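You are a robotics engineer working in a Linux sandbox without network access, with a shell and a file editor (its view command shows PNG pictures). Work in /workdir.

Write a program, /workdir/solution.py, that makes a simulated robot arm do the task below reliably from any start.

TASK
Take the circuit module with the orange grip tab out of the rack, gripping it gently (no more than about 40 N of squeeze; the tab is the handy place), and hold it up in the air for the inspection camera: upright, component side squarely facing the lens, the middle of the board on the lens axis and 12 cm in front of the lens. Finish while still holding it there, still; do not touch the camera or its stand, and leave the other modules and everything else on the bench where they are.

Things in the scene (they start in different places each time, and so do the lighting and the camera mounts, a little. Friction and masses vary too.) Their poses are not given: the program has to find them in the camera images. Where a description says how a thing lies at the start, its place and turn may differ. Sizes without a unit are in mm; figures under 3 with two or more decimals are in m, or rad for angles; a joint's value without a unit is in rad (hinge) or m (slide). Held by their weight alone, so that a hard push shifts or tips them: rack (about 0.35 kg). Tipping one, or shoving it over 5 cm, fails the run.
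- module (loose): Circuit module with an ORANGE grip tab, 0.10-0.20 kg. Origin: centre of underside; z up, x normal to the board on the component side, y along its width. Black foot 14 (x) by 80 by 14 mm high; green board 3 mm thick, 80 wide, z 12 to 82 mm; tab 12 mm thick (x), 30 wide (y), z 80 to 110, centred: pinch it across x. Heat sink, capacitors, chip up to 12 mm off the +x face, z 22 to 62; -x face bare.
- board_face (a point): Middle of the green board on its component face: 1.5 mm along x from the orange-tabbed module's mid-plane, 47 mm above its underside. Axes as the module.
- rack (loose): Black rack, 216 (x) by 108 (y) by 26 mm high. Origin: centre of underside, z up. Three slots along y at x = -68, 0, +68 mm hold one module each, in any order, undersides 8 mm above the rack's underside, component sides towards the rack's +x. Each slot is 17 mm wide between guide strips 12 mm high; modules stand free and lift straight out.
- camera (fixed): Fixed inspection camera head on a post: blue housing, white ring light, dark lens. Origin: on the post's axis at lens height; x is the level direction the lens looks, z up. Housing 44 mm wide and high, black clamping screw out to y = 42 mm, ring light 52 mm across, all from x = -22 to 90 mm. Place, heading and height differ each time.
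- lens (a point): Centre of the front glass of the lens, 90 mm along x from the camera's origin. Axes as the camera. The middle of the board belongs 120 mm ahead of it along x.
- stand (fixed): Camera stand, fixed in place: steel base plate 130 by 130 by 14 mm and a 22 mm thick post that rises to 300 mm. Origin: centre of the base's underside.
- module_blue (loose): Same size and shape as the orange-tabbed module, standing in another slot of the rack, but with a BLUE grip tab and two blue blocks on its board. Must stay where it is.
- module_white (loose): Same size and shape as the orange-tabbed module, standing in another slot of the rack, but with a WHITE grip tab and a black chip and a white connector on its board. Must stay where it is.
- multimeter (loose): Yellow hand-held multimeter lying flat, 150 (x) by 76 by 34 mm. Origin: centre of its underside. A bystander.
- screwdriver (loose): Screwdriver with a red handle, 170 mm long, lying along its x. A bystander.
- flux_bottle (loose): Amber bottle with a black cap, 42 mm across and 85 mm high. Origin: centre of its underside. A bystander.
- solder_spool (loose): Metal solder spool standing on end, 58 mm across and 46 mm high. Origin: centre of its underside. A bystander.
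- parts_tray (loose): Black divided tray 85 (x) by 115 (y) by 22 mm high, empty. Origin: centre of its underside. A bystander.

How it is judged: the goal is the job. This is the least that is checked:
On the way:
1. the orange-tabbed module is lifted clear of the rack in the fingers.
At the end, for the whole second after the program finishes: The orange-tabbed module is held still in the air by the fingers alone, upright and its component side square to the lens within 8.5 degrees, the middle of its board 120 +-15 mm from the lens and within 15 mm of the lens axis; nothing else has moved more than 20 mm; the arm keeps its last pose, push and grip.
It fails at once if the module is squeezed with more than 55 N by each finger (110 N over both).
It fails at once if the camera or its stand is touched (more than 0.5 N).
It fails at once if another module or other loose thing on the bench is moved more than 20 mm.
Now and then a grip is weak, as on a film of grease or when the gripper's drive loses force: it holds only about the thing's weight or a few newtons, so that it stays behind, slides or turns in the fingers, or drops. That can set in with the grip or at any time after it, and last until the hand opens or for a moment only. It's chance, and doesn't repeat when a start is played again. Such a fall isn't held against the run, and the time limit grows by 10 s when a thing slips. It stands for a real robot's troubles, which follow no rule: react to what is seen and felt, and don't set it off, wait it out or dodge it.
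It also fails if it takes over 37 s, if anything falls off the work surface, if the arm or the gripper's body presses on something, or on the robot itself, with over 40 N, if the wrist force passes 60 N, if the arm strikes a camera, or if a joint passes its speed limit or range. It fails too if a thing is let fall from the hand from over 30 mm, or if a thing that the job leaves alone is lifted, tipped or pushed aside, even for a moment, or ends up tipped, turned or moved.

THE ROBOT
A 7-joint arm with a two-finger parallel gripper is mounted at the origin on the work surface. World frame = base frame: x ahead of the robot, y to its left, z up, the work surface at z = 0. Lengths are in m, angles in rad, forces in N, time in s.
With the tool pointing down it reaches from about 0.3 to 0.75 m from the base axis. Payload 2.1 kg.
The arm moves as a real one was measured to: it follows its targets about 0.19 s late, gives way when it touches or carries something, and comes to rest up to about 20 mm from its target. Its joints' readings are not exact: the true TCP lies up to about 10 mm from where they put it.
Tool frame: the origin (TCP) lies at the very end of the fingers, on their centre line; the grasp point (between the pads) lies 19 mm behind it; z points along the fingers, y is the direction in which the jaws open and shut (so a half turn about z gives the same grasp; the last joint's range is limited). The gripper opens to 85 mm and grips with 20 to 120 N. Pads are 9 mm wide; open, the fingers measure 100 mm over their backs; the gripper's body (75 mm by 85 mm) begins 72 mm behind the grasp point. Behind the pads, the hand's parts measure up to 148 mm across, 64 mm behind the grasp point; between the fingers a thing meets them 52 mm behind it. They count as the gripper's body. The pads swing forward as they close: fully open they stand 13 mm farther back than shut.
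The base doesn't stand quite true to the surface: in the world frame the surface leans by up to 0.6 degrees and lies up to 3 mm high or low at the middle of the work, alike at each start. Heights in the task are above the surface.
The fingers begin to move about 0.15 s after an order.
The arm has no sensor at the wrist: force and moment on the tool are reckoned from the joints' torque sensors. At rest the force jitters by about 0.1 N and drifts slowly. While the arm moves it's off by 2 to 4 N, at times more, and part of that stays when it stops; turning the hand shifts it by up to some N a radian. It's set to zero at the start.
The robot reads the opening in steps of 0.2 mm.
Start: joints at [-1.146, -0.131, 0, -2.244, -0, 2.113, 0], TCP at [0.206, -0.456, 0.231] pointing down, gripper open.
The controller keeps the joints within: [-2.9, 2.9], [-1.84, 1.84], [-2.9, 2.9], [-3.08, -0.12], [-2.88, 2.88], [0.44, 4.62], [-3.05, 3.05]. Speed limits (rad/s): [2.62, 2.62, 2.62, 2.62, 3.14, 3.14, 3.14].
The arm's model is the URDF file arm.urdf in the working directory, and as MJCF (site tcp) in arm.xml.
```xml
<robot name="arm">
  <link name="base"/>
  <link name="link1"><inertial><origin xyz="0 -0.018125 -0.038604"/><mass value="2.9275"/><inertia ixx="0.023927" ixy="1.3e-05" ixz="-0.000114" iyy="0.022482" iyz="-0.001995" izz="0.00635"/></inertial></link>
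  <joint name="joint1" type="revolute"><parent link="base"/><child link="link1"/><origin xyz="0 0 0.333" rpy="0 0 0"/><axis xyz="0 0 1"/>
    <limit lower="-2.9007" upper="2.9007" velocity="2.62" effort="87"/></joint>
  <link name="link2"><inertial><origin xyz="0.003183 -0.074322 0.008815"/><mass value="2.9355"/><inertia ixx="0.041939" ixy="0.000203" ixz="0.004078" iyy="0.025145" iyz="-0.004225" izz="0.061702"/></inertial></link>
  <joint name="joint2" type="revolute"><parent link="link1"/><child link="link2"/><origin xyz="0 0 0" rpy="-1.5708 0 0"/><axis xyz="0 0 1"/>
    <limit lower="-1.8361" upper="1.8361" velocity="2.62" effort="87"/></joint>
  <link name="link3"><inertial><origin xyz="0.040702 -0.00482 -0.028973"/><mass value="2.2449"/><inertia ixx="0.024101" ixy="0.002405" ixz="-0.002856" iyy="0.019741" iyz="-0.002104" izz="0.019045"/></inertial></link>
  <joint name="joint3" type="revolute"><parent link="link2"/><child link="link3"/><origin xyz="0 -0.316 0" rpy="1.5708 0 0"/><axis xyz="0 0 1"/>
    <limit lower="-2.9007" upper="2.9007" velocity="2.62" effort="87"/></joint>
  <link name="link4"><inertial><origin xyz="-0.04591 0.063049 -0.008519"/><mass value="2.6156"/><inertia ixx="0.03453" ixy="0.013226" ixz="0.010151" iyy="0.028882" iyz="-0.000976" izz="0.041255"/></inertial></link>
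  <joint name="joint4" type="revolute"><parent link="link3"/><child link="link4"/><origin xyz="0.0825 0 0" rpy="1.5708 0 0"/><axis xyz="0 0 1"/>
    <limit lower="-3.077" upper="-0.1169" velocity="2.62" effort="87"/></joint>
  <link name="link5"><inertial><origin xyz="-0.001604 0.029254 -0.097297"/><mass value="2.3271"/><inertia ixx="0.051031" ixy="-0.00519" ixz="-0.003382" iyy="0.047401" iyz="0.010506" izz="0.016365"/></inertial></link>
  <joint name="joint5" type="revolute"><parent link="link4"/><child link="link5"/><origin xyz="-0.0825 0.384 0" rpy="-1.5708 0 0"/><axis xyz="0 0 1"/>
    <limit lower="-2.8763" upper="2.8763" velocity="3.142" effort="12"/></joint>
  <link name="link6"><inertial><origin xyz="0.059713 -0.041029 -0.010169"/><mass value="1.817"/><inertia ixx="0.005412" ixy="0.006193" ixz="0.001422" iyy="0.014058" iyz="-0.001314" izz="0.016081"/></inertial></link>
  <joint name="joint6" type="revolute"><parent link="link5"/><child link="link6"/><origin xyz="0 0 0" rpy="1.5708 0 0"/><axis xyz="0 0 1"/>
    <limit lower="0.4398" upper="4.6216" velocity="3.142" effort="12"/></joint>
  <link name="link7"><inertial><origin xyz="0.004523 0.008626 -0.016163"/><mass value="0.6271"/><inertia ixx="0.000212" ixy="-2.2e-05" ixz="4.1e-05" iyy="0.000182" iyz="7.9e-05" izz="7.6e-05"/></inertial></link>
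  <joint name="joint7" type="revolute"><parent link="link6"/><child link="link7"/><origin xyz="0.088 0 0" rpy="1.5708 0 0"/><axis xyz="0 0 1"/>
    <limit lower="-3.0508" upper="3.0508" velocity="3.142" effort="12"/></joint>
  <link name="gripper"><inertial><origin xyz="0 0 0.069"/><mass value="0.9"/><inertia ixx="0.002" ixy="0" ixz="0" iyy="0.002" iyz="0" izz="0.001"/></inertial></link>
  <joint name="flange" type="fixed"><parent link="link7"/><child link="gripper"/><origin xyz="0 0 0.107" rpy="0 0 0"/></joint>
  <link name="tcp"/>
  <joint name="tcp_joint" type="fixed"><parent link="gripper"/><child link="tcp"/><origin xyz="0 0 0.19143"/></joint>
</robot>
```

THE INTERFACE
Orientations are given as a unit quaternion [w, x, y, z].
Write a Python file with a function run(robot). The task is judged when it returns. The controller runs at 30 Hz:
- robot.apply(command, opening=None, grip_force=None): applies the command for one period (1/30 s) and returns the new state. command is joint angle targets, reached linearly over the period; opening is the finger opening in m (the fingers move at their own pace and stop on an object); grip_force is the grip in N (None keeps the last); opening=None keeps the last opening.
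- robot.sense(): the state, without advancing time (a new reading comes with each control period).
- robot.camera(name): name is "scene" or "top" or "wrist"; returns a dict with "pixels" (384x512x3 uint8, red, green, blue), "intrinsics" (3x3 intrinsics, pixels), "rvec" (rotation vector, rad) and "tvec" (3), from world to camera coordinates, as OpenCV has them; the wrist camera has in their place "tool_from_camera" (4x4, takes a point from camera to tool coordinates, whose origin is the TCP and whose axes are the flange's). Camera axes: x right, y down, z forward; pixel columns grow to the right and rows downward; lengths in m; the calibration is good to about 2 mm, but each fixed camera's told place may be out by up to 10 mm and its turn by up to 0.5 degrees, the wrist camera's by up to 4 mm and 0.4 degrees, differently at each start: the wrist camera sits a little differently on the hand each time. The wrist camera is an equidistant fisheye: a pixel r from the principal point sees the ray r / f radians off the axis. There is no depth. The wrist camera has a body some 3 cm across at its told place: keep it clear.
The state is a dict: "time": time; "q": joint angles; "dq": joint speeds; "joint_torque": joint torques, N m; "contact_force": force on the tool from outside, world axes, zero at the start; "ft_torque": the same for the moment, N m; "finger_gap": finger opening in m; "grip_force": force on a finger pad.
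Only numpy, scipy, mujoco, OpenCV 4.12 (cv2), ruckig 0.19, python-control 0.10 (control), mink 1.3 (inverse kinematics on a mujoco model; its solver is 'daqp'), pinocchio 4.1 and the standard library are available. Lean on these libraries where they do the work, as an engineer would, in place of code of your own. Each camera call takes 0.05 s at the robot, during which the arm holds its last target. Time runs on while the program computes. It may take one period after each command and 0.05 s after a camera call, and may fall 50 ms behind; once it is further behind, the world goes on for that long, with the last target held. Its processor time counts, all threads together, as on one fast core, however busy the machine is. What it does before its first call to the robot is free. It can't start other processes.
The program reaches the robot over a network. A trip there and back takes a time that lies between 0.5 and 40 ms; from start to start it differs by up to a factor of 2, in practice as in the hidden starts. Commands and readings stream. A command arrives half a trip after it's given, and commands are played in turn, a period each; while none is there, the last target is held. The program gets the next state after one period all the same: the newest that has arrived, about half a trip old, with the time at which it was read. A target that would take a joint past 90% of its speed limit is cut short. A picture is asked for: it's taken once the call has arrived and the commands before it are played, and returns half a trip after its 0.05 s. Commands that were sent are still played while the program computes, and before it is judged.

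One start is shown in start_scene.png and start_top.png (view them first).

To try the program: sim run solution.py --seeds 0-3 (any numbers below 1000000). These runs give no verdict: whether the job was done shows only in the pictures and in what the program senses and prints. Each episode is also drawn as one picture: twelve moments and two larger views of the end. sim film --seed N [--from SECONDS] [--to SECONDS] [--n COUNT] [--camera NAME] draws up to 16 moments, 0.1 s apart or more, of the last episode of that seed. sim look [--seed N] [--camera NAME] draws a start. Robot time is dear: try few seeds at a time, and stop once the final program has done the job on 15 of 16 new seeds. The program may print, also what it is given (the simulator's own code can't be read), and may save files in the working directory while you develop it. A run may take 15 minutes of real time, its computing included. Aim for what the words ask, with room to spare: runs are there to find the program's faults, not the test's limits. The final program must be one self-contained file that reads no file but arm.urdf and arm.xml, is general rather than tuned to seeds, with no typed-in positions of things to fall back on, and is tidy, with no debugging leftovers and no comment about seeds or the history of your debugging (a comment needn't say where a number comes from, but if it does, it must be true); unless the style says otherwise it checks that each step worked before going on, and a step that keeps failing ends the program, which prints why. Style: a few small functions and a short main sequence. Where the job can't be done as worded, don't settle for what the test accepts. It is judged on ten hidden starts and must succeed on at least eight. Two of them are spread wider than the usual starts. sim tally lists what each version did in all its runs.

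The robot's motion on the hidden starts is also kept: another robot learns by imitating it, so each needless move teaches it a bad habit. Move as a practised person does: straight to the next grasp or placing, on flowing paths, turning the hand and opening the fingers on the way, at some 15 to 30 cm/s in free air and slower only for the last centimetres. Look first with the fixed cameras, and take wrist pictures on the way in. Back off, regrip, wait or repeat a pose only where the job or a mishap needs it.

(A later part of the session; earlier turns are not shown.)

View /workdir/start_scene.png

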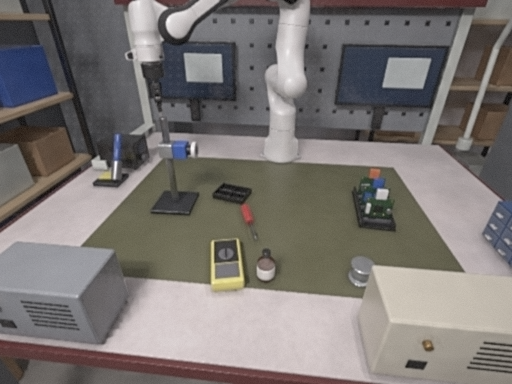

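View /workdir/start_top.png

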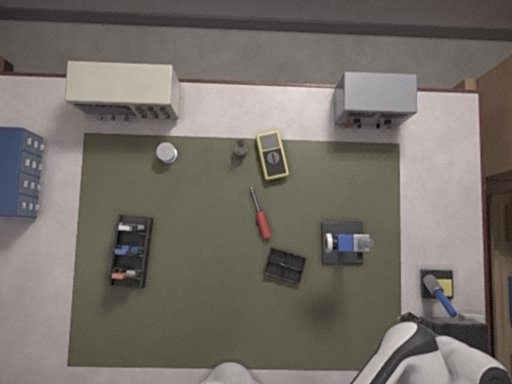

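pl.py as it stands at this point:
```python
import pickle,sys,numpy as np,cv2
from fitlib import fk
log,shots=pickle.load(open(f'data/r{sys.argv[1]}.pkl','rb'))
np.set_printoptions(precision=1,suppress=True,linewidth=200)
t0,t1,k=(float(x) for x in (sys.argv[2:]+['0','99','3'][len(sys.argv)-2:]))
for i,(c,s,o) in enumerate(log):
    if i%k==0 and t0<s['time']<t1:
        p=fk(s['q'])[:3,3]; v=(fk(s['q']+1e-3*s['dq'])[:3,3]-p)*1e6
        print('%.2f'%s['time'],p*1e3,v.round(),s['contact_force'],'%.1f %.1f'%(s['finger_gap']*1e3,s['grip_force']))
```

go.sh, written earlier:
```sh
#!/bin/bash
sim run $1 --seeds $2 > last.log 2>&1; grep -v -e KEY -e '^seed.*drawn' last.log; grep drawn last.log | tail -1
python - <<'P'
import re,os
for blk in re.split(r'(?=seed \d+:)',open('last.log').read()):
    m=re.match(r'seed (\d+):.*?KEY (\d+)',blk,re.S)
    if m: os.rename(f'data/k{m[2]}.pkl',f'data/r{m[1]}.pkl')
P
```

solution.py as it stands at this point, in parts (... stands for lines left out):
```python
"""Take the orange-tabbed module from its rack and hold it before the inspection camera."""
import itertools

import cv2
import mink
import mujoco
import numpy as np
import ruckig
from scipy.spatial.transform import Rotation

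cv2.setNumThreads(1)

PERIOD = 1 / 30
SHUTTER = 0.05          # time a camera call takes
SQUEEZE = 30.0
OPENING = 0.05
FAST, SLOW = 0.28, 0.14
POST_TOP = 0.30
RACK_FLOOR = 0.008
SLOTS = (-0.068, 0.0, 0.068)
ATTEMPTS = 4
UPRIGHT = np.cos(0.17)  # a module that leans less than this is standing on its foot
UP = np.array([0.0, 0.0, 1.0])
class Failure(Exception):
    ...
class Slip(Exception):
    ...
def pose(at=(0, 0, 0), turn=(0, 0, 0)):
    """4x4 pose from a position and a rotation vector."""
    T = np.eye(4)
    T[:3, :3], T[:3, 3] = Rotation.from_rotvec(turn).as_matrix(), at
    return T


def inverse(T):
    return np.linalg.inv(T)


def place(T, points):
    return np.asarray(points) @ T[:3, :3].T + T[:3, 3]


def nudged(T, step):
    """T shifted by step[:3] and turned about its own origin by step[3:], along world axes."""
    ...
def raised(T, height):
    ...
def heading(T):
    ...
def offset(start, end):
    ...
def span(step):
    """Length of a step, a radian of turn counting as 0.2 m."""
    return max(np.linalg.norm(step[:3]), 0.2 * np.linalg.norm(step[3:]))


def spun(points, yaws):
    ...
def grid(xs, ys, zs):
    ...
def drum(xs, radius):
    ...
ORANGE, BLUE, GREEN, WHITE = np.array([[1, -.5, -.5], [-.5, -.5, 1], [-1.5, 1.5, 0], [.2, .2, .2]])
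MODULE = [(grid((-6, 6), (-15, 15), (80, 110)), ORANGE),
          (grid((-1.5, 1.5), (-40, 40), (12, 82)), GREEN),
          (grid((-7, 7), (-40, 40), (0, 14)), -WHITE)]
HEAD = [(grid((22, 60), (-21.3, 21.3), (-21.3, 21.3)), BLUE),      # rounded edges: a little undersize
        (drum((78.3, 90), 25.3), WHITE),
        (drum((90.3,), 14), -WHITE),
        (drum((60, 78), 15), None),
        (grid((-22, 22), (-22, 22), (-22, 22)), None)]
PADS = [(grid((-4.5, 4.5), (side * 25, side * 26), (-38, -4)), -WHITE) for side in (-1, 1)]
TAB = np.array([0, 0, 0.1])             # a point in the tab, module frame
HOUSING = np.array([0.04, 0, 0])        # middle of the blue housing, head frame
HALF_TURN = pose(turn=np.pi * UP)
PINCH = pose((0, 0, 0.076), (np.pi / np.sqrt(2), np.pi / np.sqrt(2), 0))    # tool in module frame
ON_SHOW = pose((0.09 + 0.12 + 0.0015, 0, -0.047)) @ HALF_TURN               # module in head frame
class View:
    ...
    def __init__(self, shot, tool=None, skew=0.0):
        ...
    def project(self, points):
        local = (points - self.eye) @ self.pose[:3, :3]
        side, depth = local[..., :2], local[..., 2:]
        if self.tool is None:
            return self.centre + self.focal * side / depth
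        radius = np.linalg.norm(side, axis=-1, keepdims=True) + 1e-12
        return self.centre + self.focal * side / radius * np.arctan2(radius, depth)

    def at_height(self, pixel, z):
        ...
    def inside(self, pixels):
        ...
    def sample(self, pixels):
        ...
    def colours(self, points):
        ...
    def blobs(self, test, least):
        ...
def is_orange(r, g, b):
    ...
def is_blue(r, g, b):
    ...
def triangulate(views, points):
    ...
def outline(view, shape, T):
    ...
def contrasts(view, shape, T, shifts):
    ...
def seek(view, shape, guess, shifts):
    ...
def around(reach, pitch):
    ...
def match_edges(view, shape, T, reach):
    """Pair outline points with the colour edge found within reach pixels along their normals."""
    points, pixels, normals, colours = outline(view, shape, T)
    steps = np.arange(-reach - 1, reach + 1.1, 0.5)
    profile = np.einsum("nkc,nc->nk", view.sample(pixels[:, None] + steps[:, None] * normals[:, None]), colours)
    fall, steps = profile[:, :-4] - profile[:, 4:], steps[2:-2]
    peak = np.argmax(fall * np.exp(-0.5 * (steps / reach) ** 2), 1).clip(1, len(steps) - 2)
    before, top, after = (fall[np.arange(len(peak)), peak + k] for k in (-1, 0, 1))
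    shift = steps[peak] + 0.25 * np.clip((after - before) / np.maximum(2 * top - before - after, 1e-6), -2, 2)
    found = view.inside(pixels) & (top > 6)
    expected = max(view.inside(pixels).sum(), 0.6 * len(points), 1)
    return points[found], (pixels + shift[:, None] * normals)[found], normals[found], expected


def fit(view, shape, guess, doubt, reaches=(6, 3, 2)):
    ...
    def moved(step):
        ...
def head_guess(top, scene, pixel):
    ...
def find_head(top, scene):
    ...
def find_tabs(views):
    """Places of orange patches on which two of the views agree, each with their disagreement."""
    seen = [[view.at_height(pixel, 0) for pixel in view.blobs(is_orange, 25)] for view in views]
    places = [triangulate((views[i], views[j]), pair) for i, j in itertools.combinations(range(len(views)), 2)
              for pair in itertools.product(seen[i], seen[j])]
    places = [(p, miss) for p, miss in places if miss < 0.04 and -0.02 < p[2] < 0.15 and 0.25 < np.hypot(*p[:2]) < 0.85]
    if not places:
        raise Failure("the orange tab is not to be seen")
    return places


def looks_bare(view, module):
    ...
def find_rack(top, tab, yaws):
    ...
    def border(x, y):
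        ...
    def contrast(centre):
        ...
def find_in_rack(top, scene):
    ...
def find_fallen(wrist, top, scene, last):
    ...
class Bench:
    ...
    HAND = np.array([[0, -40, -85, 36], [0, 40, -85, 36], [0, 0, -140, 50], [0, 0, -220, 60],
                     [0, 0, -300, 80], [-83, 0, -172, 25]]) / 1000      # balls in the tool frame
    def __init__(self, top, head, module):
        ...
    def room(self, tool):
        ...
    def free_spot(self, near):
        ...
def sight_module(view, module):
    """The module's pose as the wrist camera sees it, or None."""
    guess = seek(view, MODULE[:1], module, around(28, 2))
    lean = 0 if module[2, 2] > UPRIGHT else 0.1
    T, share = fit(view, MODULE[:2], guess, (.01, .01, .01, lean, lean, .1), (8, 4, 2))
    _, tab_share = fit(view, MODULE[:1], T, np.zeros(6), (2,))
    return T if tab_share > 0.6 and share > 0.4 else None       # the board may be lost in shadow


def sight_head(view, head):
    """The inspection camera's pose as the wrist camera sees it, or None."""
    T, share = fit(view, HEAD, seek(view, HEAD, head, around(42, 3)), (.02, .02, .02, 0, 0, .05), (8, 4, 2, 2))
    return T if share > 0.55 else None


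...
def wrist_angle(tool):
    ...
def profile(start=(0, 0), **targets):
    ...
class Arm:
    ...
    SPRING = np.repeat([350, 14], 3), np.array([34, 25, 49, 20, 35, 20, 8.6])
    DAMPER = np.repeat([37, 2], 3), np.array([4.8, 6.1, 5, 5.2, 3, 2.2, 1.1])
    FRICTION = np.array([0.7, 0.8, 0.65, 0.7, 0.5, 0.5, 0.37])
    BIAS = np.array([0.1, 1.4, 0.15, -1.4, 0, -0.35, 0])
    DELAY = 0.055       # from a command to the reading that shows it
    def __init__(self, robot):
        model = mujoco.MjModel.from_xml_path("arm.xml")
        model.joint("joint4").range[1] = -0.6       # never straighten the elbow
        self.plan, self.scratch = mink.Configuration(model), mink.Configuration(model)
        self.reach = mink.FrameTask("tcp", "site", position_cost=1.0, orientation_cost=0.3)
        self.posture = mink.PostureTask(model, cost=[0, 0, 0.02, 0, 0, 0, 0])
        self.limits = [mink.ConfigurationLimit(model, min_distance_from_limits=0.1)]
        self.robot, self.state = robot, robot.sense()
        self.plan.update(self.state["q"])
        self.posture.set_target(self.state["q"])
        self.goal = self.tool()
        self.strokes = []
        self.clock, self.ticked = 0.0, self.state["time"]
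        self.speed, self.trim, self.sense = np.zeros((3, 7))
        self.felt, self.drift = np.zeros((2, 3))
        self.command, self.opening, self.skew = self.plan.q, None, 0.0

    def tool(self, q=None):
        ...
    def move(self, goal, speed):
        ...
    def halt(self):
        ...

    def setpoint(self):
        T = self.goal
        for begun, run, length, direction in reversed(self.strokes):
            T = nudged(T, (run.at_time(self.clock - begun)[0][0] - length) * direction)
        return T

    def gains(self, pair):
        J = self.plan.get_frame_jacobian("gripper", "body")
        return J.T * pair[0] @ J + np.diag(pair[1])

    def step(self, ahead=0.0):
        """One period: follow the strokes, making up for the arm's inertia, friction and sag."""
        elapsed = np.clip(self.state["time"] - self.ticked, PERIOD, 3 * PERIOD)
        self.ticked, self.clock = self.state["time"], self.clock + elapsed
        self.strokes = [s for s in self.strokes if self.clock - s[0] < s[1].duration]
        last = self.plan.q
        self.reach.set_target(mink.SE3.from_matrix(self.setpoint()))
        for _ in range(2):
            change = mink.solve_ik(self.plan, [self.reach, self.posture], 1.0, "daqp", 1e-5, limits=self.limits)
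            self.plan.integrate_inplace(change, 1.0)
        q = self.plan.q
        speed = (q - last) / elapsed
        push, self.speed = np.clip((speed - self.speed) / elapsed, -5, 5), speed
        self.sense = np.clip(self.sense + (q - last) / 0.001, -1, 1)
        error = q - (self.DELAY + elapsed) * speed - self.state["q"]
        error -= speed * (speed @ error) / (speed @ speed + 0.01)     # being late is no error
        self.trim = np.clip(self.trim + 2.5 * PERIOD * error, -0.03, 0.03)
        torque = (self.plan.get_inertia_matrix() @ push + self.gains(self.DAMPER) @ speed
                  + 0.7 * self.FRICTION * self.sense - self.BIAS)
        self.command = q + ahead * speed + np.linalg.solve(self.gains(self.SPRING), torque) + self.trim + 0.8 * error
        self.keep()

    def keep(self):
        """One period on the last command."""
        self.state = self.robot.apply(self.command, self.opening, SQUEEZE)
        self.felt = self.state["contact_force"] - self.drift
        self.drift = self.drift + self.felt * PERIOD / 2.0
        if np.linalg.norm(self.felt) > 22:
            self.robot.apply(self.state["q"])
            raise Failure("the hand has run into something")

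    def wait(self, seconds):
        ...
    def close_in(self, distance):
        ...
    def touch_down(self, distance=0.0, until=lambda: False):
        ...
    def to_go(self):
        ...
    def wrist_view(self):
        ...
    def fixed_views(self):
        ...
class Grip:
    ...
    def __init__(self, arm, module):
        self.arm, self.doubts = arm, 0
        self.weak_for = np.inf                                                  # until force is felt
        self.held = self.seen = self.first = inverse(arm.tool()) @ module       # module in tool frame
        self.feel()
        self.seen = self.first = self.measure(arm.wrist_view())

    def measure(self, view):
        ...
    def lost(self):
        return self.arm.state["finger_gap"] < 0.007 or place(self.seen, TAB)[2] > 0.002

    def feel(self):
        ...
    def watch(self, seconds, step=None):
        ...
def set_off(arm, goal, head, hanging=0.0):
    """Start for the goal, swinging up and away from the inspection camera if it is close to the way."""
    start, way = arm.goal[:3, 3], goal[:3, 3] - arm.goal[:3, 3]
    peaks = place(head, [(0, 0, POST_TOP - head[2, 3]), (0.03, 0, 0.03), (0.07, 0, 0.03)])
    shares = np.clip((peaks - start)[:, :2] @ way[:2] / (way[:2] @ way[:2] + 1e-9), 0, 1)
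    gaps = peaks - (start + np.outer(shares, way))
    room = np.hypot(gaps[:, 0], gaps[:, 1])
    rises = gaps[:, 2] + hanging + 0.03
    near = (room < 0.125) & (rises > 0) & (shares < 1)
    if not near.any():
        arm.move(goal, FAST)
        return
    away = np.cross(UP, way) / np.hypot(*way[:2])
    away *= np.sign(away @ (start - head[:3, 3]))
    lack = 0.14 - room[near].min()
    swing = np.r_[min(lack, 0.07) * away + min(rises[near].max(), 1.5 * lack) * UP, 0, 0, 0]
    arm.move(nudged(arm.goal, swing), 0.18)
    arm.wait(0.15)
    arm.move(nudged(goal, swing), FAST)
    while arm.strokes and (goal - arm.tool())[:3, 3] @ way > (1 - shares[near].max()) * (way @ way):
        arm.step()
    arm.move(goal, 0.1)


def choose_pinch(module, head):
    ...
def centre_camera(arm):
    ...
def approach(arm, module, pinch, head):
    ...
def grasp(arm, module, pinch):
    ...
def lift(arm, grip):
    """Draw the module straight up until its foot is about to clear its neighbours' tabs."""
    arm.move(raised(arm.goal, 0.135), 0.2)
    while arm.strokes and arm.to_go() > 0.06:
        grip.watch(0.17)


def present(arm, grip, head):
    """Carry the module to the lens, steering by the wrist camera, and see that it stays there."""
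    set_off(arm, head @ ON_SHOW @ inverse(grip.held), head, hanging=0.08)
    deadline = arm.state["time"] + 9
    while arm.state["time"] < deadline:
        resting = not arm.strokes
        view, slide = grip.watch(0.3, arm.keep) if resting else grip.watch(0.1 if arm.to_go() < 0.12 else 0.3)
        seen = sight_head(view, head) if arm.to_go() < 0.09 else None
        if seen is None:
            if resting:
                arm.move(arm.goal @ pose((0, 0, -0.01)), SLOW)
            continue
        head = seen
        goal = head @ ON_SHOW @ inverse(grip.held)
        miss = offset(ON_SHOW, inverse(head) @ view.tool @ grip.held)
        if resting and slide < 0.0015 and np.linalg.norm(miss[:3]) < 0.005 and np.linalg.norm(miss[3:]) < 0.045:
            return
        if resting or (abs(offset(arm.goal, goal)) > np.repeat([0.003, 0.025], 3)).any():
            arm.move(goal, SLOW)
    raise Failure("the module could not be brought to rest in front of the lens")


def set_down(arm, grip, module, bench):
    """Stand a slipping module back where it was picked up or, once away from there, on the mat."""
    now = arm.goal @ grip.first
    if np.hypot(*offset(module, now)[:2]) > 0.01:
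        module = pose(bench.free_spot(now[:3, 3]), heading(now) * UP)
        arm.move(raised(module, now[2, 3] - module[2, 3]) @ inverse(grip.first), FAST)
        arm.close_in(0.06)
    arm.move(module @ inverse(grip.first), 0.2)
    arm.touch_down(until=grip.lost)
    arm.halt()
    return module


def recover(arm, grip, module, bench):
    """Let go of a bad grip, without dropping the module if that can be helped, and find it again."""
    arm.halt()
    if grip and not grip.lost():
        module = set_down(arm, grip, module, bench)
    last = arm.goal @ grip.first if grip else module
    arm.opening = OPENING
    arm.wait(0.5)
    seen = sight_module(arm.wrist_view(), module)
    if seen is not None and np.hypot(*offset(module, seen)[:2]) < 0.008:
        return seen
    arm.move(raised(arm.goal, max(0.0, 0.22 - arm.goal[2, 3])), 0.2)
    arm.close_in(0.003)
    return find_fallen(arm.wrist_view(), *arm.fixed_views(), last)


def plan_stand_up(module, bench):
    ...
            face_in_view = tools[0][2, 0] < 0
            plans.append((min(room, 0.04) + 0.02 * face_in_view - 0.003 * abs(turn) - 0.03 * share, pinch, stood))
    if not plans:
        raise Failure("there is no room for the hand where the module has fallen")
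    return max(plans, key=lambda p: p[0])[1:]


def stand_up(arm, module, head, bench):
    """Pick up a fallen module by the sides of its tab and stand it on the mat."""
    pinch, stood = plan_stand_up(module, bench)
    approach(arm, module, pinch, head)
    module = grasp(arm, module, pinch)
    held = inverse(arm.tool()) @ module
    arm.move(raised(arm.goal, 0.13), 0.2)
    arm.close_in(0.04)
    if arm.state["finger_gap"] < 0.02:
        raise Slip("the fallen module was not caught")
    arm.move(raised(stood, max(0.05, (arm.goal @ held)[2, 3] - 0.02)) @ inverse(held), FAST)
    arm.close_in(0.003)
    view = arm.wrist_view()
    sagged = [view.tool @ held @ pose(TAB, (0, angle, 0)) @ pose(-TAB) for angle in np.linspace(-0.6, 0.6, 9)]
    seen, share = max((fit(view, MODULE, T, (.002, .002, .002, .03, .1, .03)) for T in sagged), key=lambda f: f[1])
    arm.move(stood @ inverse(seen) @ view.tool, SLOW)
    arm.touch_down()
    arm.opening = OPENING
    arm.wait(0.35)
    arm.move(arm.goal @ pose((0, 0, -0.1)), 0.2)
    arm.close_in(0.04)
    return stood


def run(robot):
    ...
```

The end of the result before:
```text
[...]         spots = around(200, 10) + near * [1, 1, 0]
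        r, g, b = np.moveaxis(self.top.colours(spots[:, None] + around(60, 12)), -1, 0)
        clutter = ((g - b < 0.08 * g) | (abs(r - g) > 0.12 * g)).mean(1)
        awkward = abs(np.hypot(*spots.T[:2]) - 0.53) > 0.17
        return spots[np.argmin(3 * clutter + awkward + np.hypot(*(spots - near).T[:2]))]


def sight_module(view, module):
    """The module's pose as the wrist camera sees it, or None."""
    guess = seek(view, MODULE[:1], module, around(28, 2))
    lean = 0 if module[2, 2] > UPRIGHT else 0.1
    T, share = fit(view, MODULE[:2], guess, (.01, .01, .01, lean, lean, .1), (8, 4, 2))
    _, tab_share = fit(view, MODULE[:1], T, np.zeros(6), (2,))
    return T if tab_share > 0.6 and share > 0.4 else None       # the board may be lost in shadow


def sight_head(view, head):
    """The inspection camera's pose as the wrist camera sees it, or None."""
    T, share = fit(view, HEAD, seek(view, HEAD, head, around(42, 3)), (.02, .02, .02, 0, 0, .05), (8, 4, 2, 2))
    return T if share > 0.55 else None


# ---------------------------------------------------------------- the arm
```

```bash
cd /workdir; python - <<'E'
s=open('solution.py').read()
def rep(a,b):
    global s
    assert a in s,a
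    s=s.replace(a,b)
def cut(a,b,new):
    global s
    i=s.index(a); j=s.index(b,i) if b else len(s); s=s[:i]+new+s[j:]
cut('"""Take the orange','import itertools','''"""Take the orange-tabbed module from its rack and hold it before the inspection camera.

The fixed cameras give first poses; the wrist camera corrects them on the way in, by fitting the
outlines of simple solids. A slipping module is set down and gripped again, a fallen one stood up.
"""
''')
rep("FAST, SLOW = 0.28, 0.14","FAST, MEDIUM, SLOW = 0.28, 0.2, 0.16")
for a in("0.135), 0.2)","inverse(grip.first), 0.2)","[2, 3])), 0.2)","0.13), 0.2)","-0.1)), 0.2)"): rep(a,a.replace("0.2)","MEDIUM)") if a.count("0.2)")==1 else a)
rep("swing), 0.18)","swing), MEDIUM)")
rep("def inverse(T):\n    return np.linalg.inv(T)\n\n\n","")
rep("import ruckig\n","import ruckig\nfrom numpy.linalg import inv, norm\n")
s=s.replace("inverse(","inv(").replace("np.linalg.norm(","norm(")
rep("    profile = np.einsum","    levels = np.einsum"); rep("profile[:, :-4] - profile[:, 4:]","levels[:, :-4] - levels[:, 4:]")
s=s.replace("self.sense","self.direction")
rep("around(28, 2)","around(36, 2)"); rep("around(42, 3)","around(48, 3)")
rep(''' < 0.007 or place(self.seen, TAB)[2] > 0.002''',''' < 0.007''')
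rep('''    places = [(p, miss) for p, miss in places if miss < 0.04 and -0.02 < p[2] < 0.15 and 0.25 < np.hypot(*p[:2]) < 0.85]''','''    places = [(p, miss) for p, miss in places if miss < 0.04 and -0.02 < p[2] < 0.15 and 0.25 < norm(p[:2]) < 0.85]''')
rep('''        self.arm, self.doubts = arm, 0
        self.weak_for = np.inf                                                  # until force is felt
        self.held = self.seen = self.first = inv(arm.tool()) @ module       # module in tool frame
''','''        self.arm, self.doubts, self.weak_for = arm, 0, np.inf
        # The module in the tool frame: as steered by, as last seen, and as first seen.
        self.held = self.seen = self.first = inv(arm.tool()) @ module
''')
rep('''    def gains(self, pair):
''','''    def gains(self, pair):
        """Joint-space matrix of a pair of flange and joint gains."""
''')
rep('''    def keep(self):
        """One period on the last command."""''','''    def keep(self):
        """One period on the last command; force is felt against its slowly drifting reading."""''')
rep('''    """Carry the module to the lens, steering by the wrist camera, and see that it stays there."""''','''    """Carry the module to the lens, steering by the wrist camera; returns the miss once it rests there."""''')
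rep('''        if seen is None:
            if resting:
''','''        if seen is None:
            if resting:     # a step back widens the view
''')
rep("< 0.045:\n            return\n","< 0.045:\n            return miss\n")
rep("def set_down(","# ---------------------------------------------------------------- after a slip\n\ndef set_down(")
cut('def stand_up',None,'''def sight_sag(view, held):
    """The in-hand pose of a module held by the sides of its tab, about which it may have turned."""
    guesses = [view.tool @ held @ pose(TAB, (0, angle, 0)) @ pose(-TAB) for angle in np.linspace(-0.6, 0.6, 9)]
    T, share = max((fit(view, MODULE, T, (.002, .002, .002, .03, .1, .03)) for T in guesses), key=lambda f: f[1])
    return inv(view.tool) @ T if share > 0.4 else held


def stand_up(arm, module, head, bench):
    """Pick up a fallen module by the sides of its tab and stand it on the mat."""
    pinch, stood = plan_stand_up(module, bench)
    approach(arm, module, pinch, head)
    module = grasp(arm, module, pinch)
    held = inv(arm.tool()) @ module
    arm.move(raised(arm.goal, 0.13), MEDIUM)
    arm.close_in(0.04)
    if arm.state["finger_gap"] > 0.02:
        arm.move(raised(stood, max(0.05, (arm.goal @ held)[2, 3] - 0.02)) @ inv(held), FAST)
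        arm.close_in(0.003)
    if arm.state["finger_gap"] < 0.02:
        raise Slip("the fallen module is not between the fingers")
    arm.move(stood @ inv(sight_sag(arm.wrist_view(), held)), SLOW)
    arm.touch_down()
    arm.opening = OPENING
    arm.wait(0.35)
    arm.move(arm.goal @ pose((0, 0, -0.1)), MEDIUM)
    arm.close_in(0.04)
    return stood


# ---------------------------------------------------------------- main sequence

def show_module(arm):
    top, scene = arm.fixed_views()
    head, module = find_head(top, scene), find_in_rack(top, scene)
    bench = Bench(top, head, module)
    for _ in range(ATTEMPTS):
        grip = None
        try:
            if module[2, 2] < UPRIGHT:
                module = stand_up(arm, module, head, bench)
            pinch = choose_pinch(module, head)
            approach(arm, module, pinch, head)
            module = grasp(arm, module, pinch)
            grip = Grip(arm, module)
            lift(arm, grip)
            return present(arm, grip, head)
        except Slip as slip:
            print(f"Gripping again: {slip}.")
            module = recover(arm, grip, module, bench)
    raise Failure(f"no firm grip in {ATTEMPTS} attempts")


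def run(robot):
    arm = Arm(robot)
    try:
        miss = show_module(arm)
        print(f"Holding the module {1000 * norm(miss[:3]):.1f} mm and {np.degrees(norm(miss[3:])):.1f} degrees "
              f"from its place, with {arm.state['grip_force']:.0f} N.")
    except Failure as failure:
        print(f"Stopped: {failure}.")
''')
open('solution.py','w').write(s)
E
python -m pyflakes solution.py 2>/dev/null; awk 'length>120' solution.py; grep -n MEDIUM solution.py; ./go.sh dev.py 109,125,128,101 ; python chk.py 109 125 128 101; python pl.py 128 0 4 4
```

View /workdir/pics/z.png

```text
22:FAST, MEDIUM, SLOW = 0.28, 0.2, 0.16
602:    arm.move(nudged(arm.goal, swing), MEDIUM)
663:    arm.move(raised(arm.goal, 0.135), MEDIUM)
699:    arm.move(module @ inv(grip.first), MEDIUM)
716:    arm.move(raised(arm.goal, max(0.0, 0.22 - arm.goal[2, 3])), MEDIUM)
752:    arm.move(raised(arm.goal, 0.13), MEDIUM)
763:    arm.move(arm.goal @ pose((0, 0, -0.1)), MEDIUM)
seed 109: ran (11.54 s, 0.12 s of it while the program computed)
  peaks (forces smoothed over 0.04 s; joint_speed as a share of its limit): {'wrist_N': 2.99, 'joint_speed': 0.34}
  printed:
    Holding the module 1.4 mm and 0.0 degrees from its place, with 31 N.
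seed 125: ran (9.83 s, 0.09 s of it while the program computed)
  peaks (forces smoothed over 0.04 s; joint_speed as a share of its limit): {'wrist_N': 2.7, 'joint_speed': 0.33}
  printed:
    Holding the module 1.8 mm and 0.3 degrees from its place, with 31 N.
seed 128: ran (10.92 s, 0.09 s of it while the program computed)
  peaks (forces smoothed over 0.04 s; joint_speed as a share of its limit): {'wrist_N': 3.26, 'joint_speed': 0.39}
  printed:
    Holding the module 1.1 mm and 0.3 degrees from its place, with 30 N.
seed 101: ran (11.62 s, 0.09 s of it while the program computed)
  peaks (forces smoothed over 0.04 s; joint_speed as a share of its limit): {'wrist_N': 2.67, 'joint_speed': 0.39}
  printed:
    Holding the module 3.5 mm and 1.0 degrees from its place, with 37 N.
4 run
seed 128 drawn, picture: /workdir/pics/film_101_128.png
0.23 [ 205.1 -453.5  227.6] [-0. -0. -1.] [ 0.2 -0.1  0.1] 85.4 0.0
0.37 [ 205.1 -453.5  227.9] [-5.  3. 11.] [ 1.  -0.1 -0.8] 84.0 0.0
0.50 [ 201.3 -451.9  234.1] [-52.  25.  86.] [ 0.6  0.1 -3. ] 64.5 0.0
0.63 [ 192.1 -445.7  251.1] [-82.  77. 163.] [ 0.4 -2.2 -2.1] 50.1 0.0
0.77 [ 181.4 -429.1  274.5] [-72. 170. 177.] [ 0.3 -1.4 -0.8] 49.9 0.0
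0.90 [ 172.8 -401.1  296.2] [-47. 250. 147.] [-0.  -1.1 -0.4] 49.9 0.0
1.03 [ 169.9 -363.8  313.1] [  5. 298. 106.] [-1.5 -1.3  0. ] 49.9 0.0
1.17 [ 173.4 -324.3  323.2] [ 43. 286.  46.] [-2.1  0.3  0.4] 49.9 0.0
1.30 [ 180.8 -287.6  325.5] [ 68. 268.  -9.] [-1.9 -1.4  0.7] 49.9 0.0
1.43 [ 190.9 -252.2  322.8] [ 80. 266. -22.] [-2.6 -1.2 -1.1] 49.9 0.0
1.57 [ 201.8 -216.7  320.4] [ 86. 265. -21.] [-2.1 -1.6  0.3] 49.9 0.0
1.70 [ 215.2 -181.8  314.8] [108. 265. -71.] [-2.7 -1.   0.8] 49.9 0.0
1.83 [ 231.2 -147.2  302.3] [ 134.  250. -108.] [-2.4 -2.   0.9] 49.9 0.0
1.97 [ 249.4 -114.5  288.2] [133. 246. -99.] [-3.8 -1.9 -0.3] 49.9 0.0
2.10 [267.2 -81.6 275.8] [135. 249. -89.] [-3.  -2.3  0.1] 49.9 0.0
2.23 [285.5 -48.2 264. ] [138. 252. -91.] [-2.8 -3.1  0.4] 49.9 0.0
2.37 [303.5 -14.7 250.6] [ 127.  251. -112.] [-2.7 -2.9  0.8] 49.9 0.0
2.55 [326.3  31.8 231.3] [133. 245. -89.] [-3.7 -2.  -1. ] 49.9 0.0
2.68 [345.5  64.6 220.5] [147. 248. -80.] [-3.7 -3.5  0.1] 49.9 0.0
2.82 [364.   98.  209.2] [126. 254. -86.] [-2.8 -3.7 -0.2] 49.9 0.0
2.95 [378.1 132.5 199.7] [ 86. 265. -49.] [-3.  -4.8 -0.4] 49.9 0.0
3.08 [388.3 168.7 196.4] [ 72. 273.  -6.] [-3.2 -4.6 -1. ] 49.9 0.0
3.27 [400.9 212.7 196. ] [ 62. 200.  -5.] [-1.8 -2.9 -0.7] 49.9 0.0
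3.40 [407.9 232.  193.1] [ 52.  78. -51.] [-2.4 -3.6  1.6] 49.9 0.0
3.59 [417.7 237.3 173.9] [  45.   -7. -138.] [-1.  -1.9  2.1] 49.9 0.0
3.77 [421.5 233.8 143.7] [  -7.  -13. -168.] [-0.9 -3.1  0.4] 49.9 0.0
3.96 [419.8 232.6 117.3] [ -13.   -7. -134.] [-2.1 -4.   0.7] 49.9 0.0
Traceback (most recent call last):
  File "/workdir/chk.py", line 16, in <module>
    Pt,_=fit(top,PL,P,(.02,.02,0,0,0,.1),(6,4,2,2)); Ps,_=fit(sc,PL,seek(sc,PL,Pt,8),(.02,.02,0,0,0,.1),(4,3,2,2))
                                                                    ~~~~^^^^^^^^^^^^
  File "/workdir/solution.py", line 210, in seek
    return nudged(guess, np.r_[shifts[contrasts(view, shape, guess, shifts).argmax()], 0, 0, 0])
                                      ~~~~~~~~~^^^^^^^^^^^^^^^^^^^^^^^^^^^^
  File "/workdir/solution.py", line 203, in contrasts
    pixels = view.project(place(T, points) + shifts[:, None])
                                             ~~~~~~^^^^^^^^^
TypeError: 'int' object is not subscriptable
```

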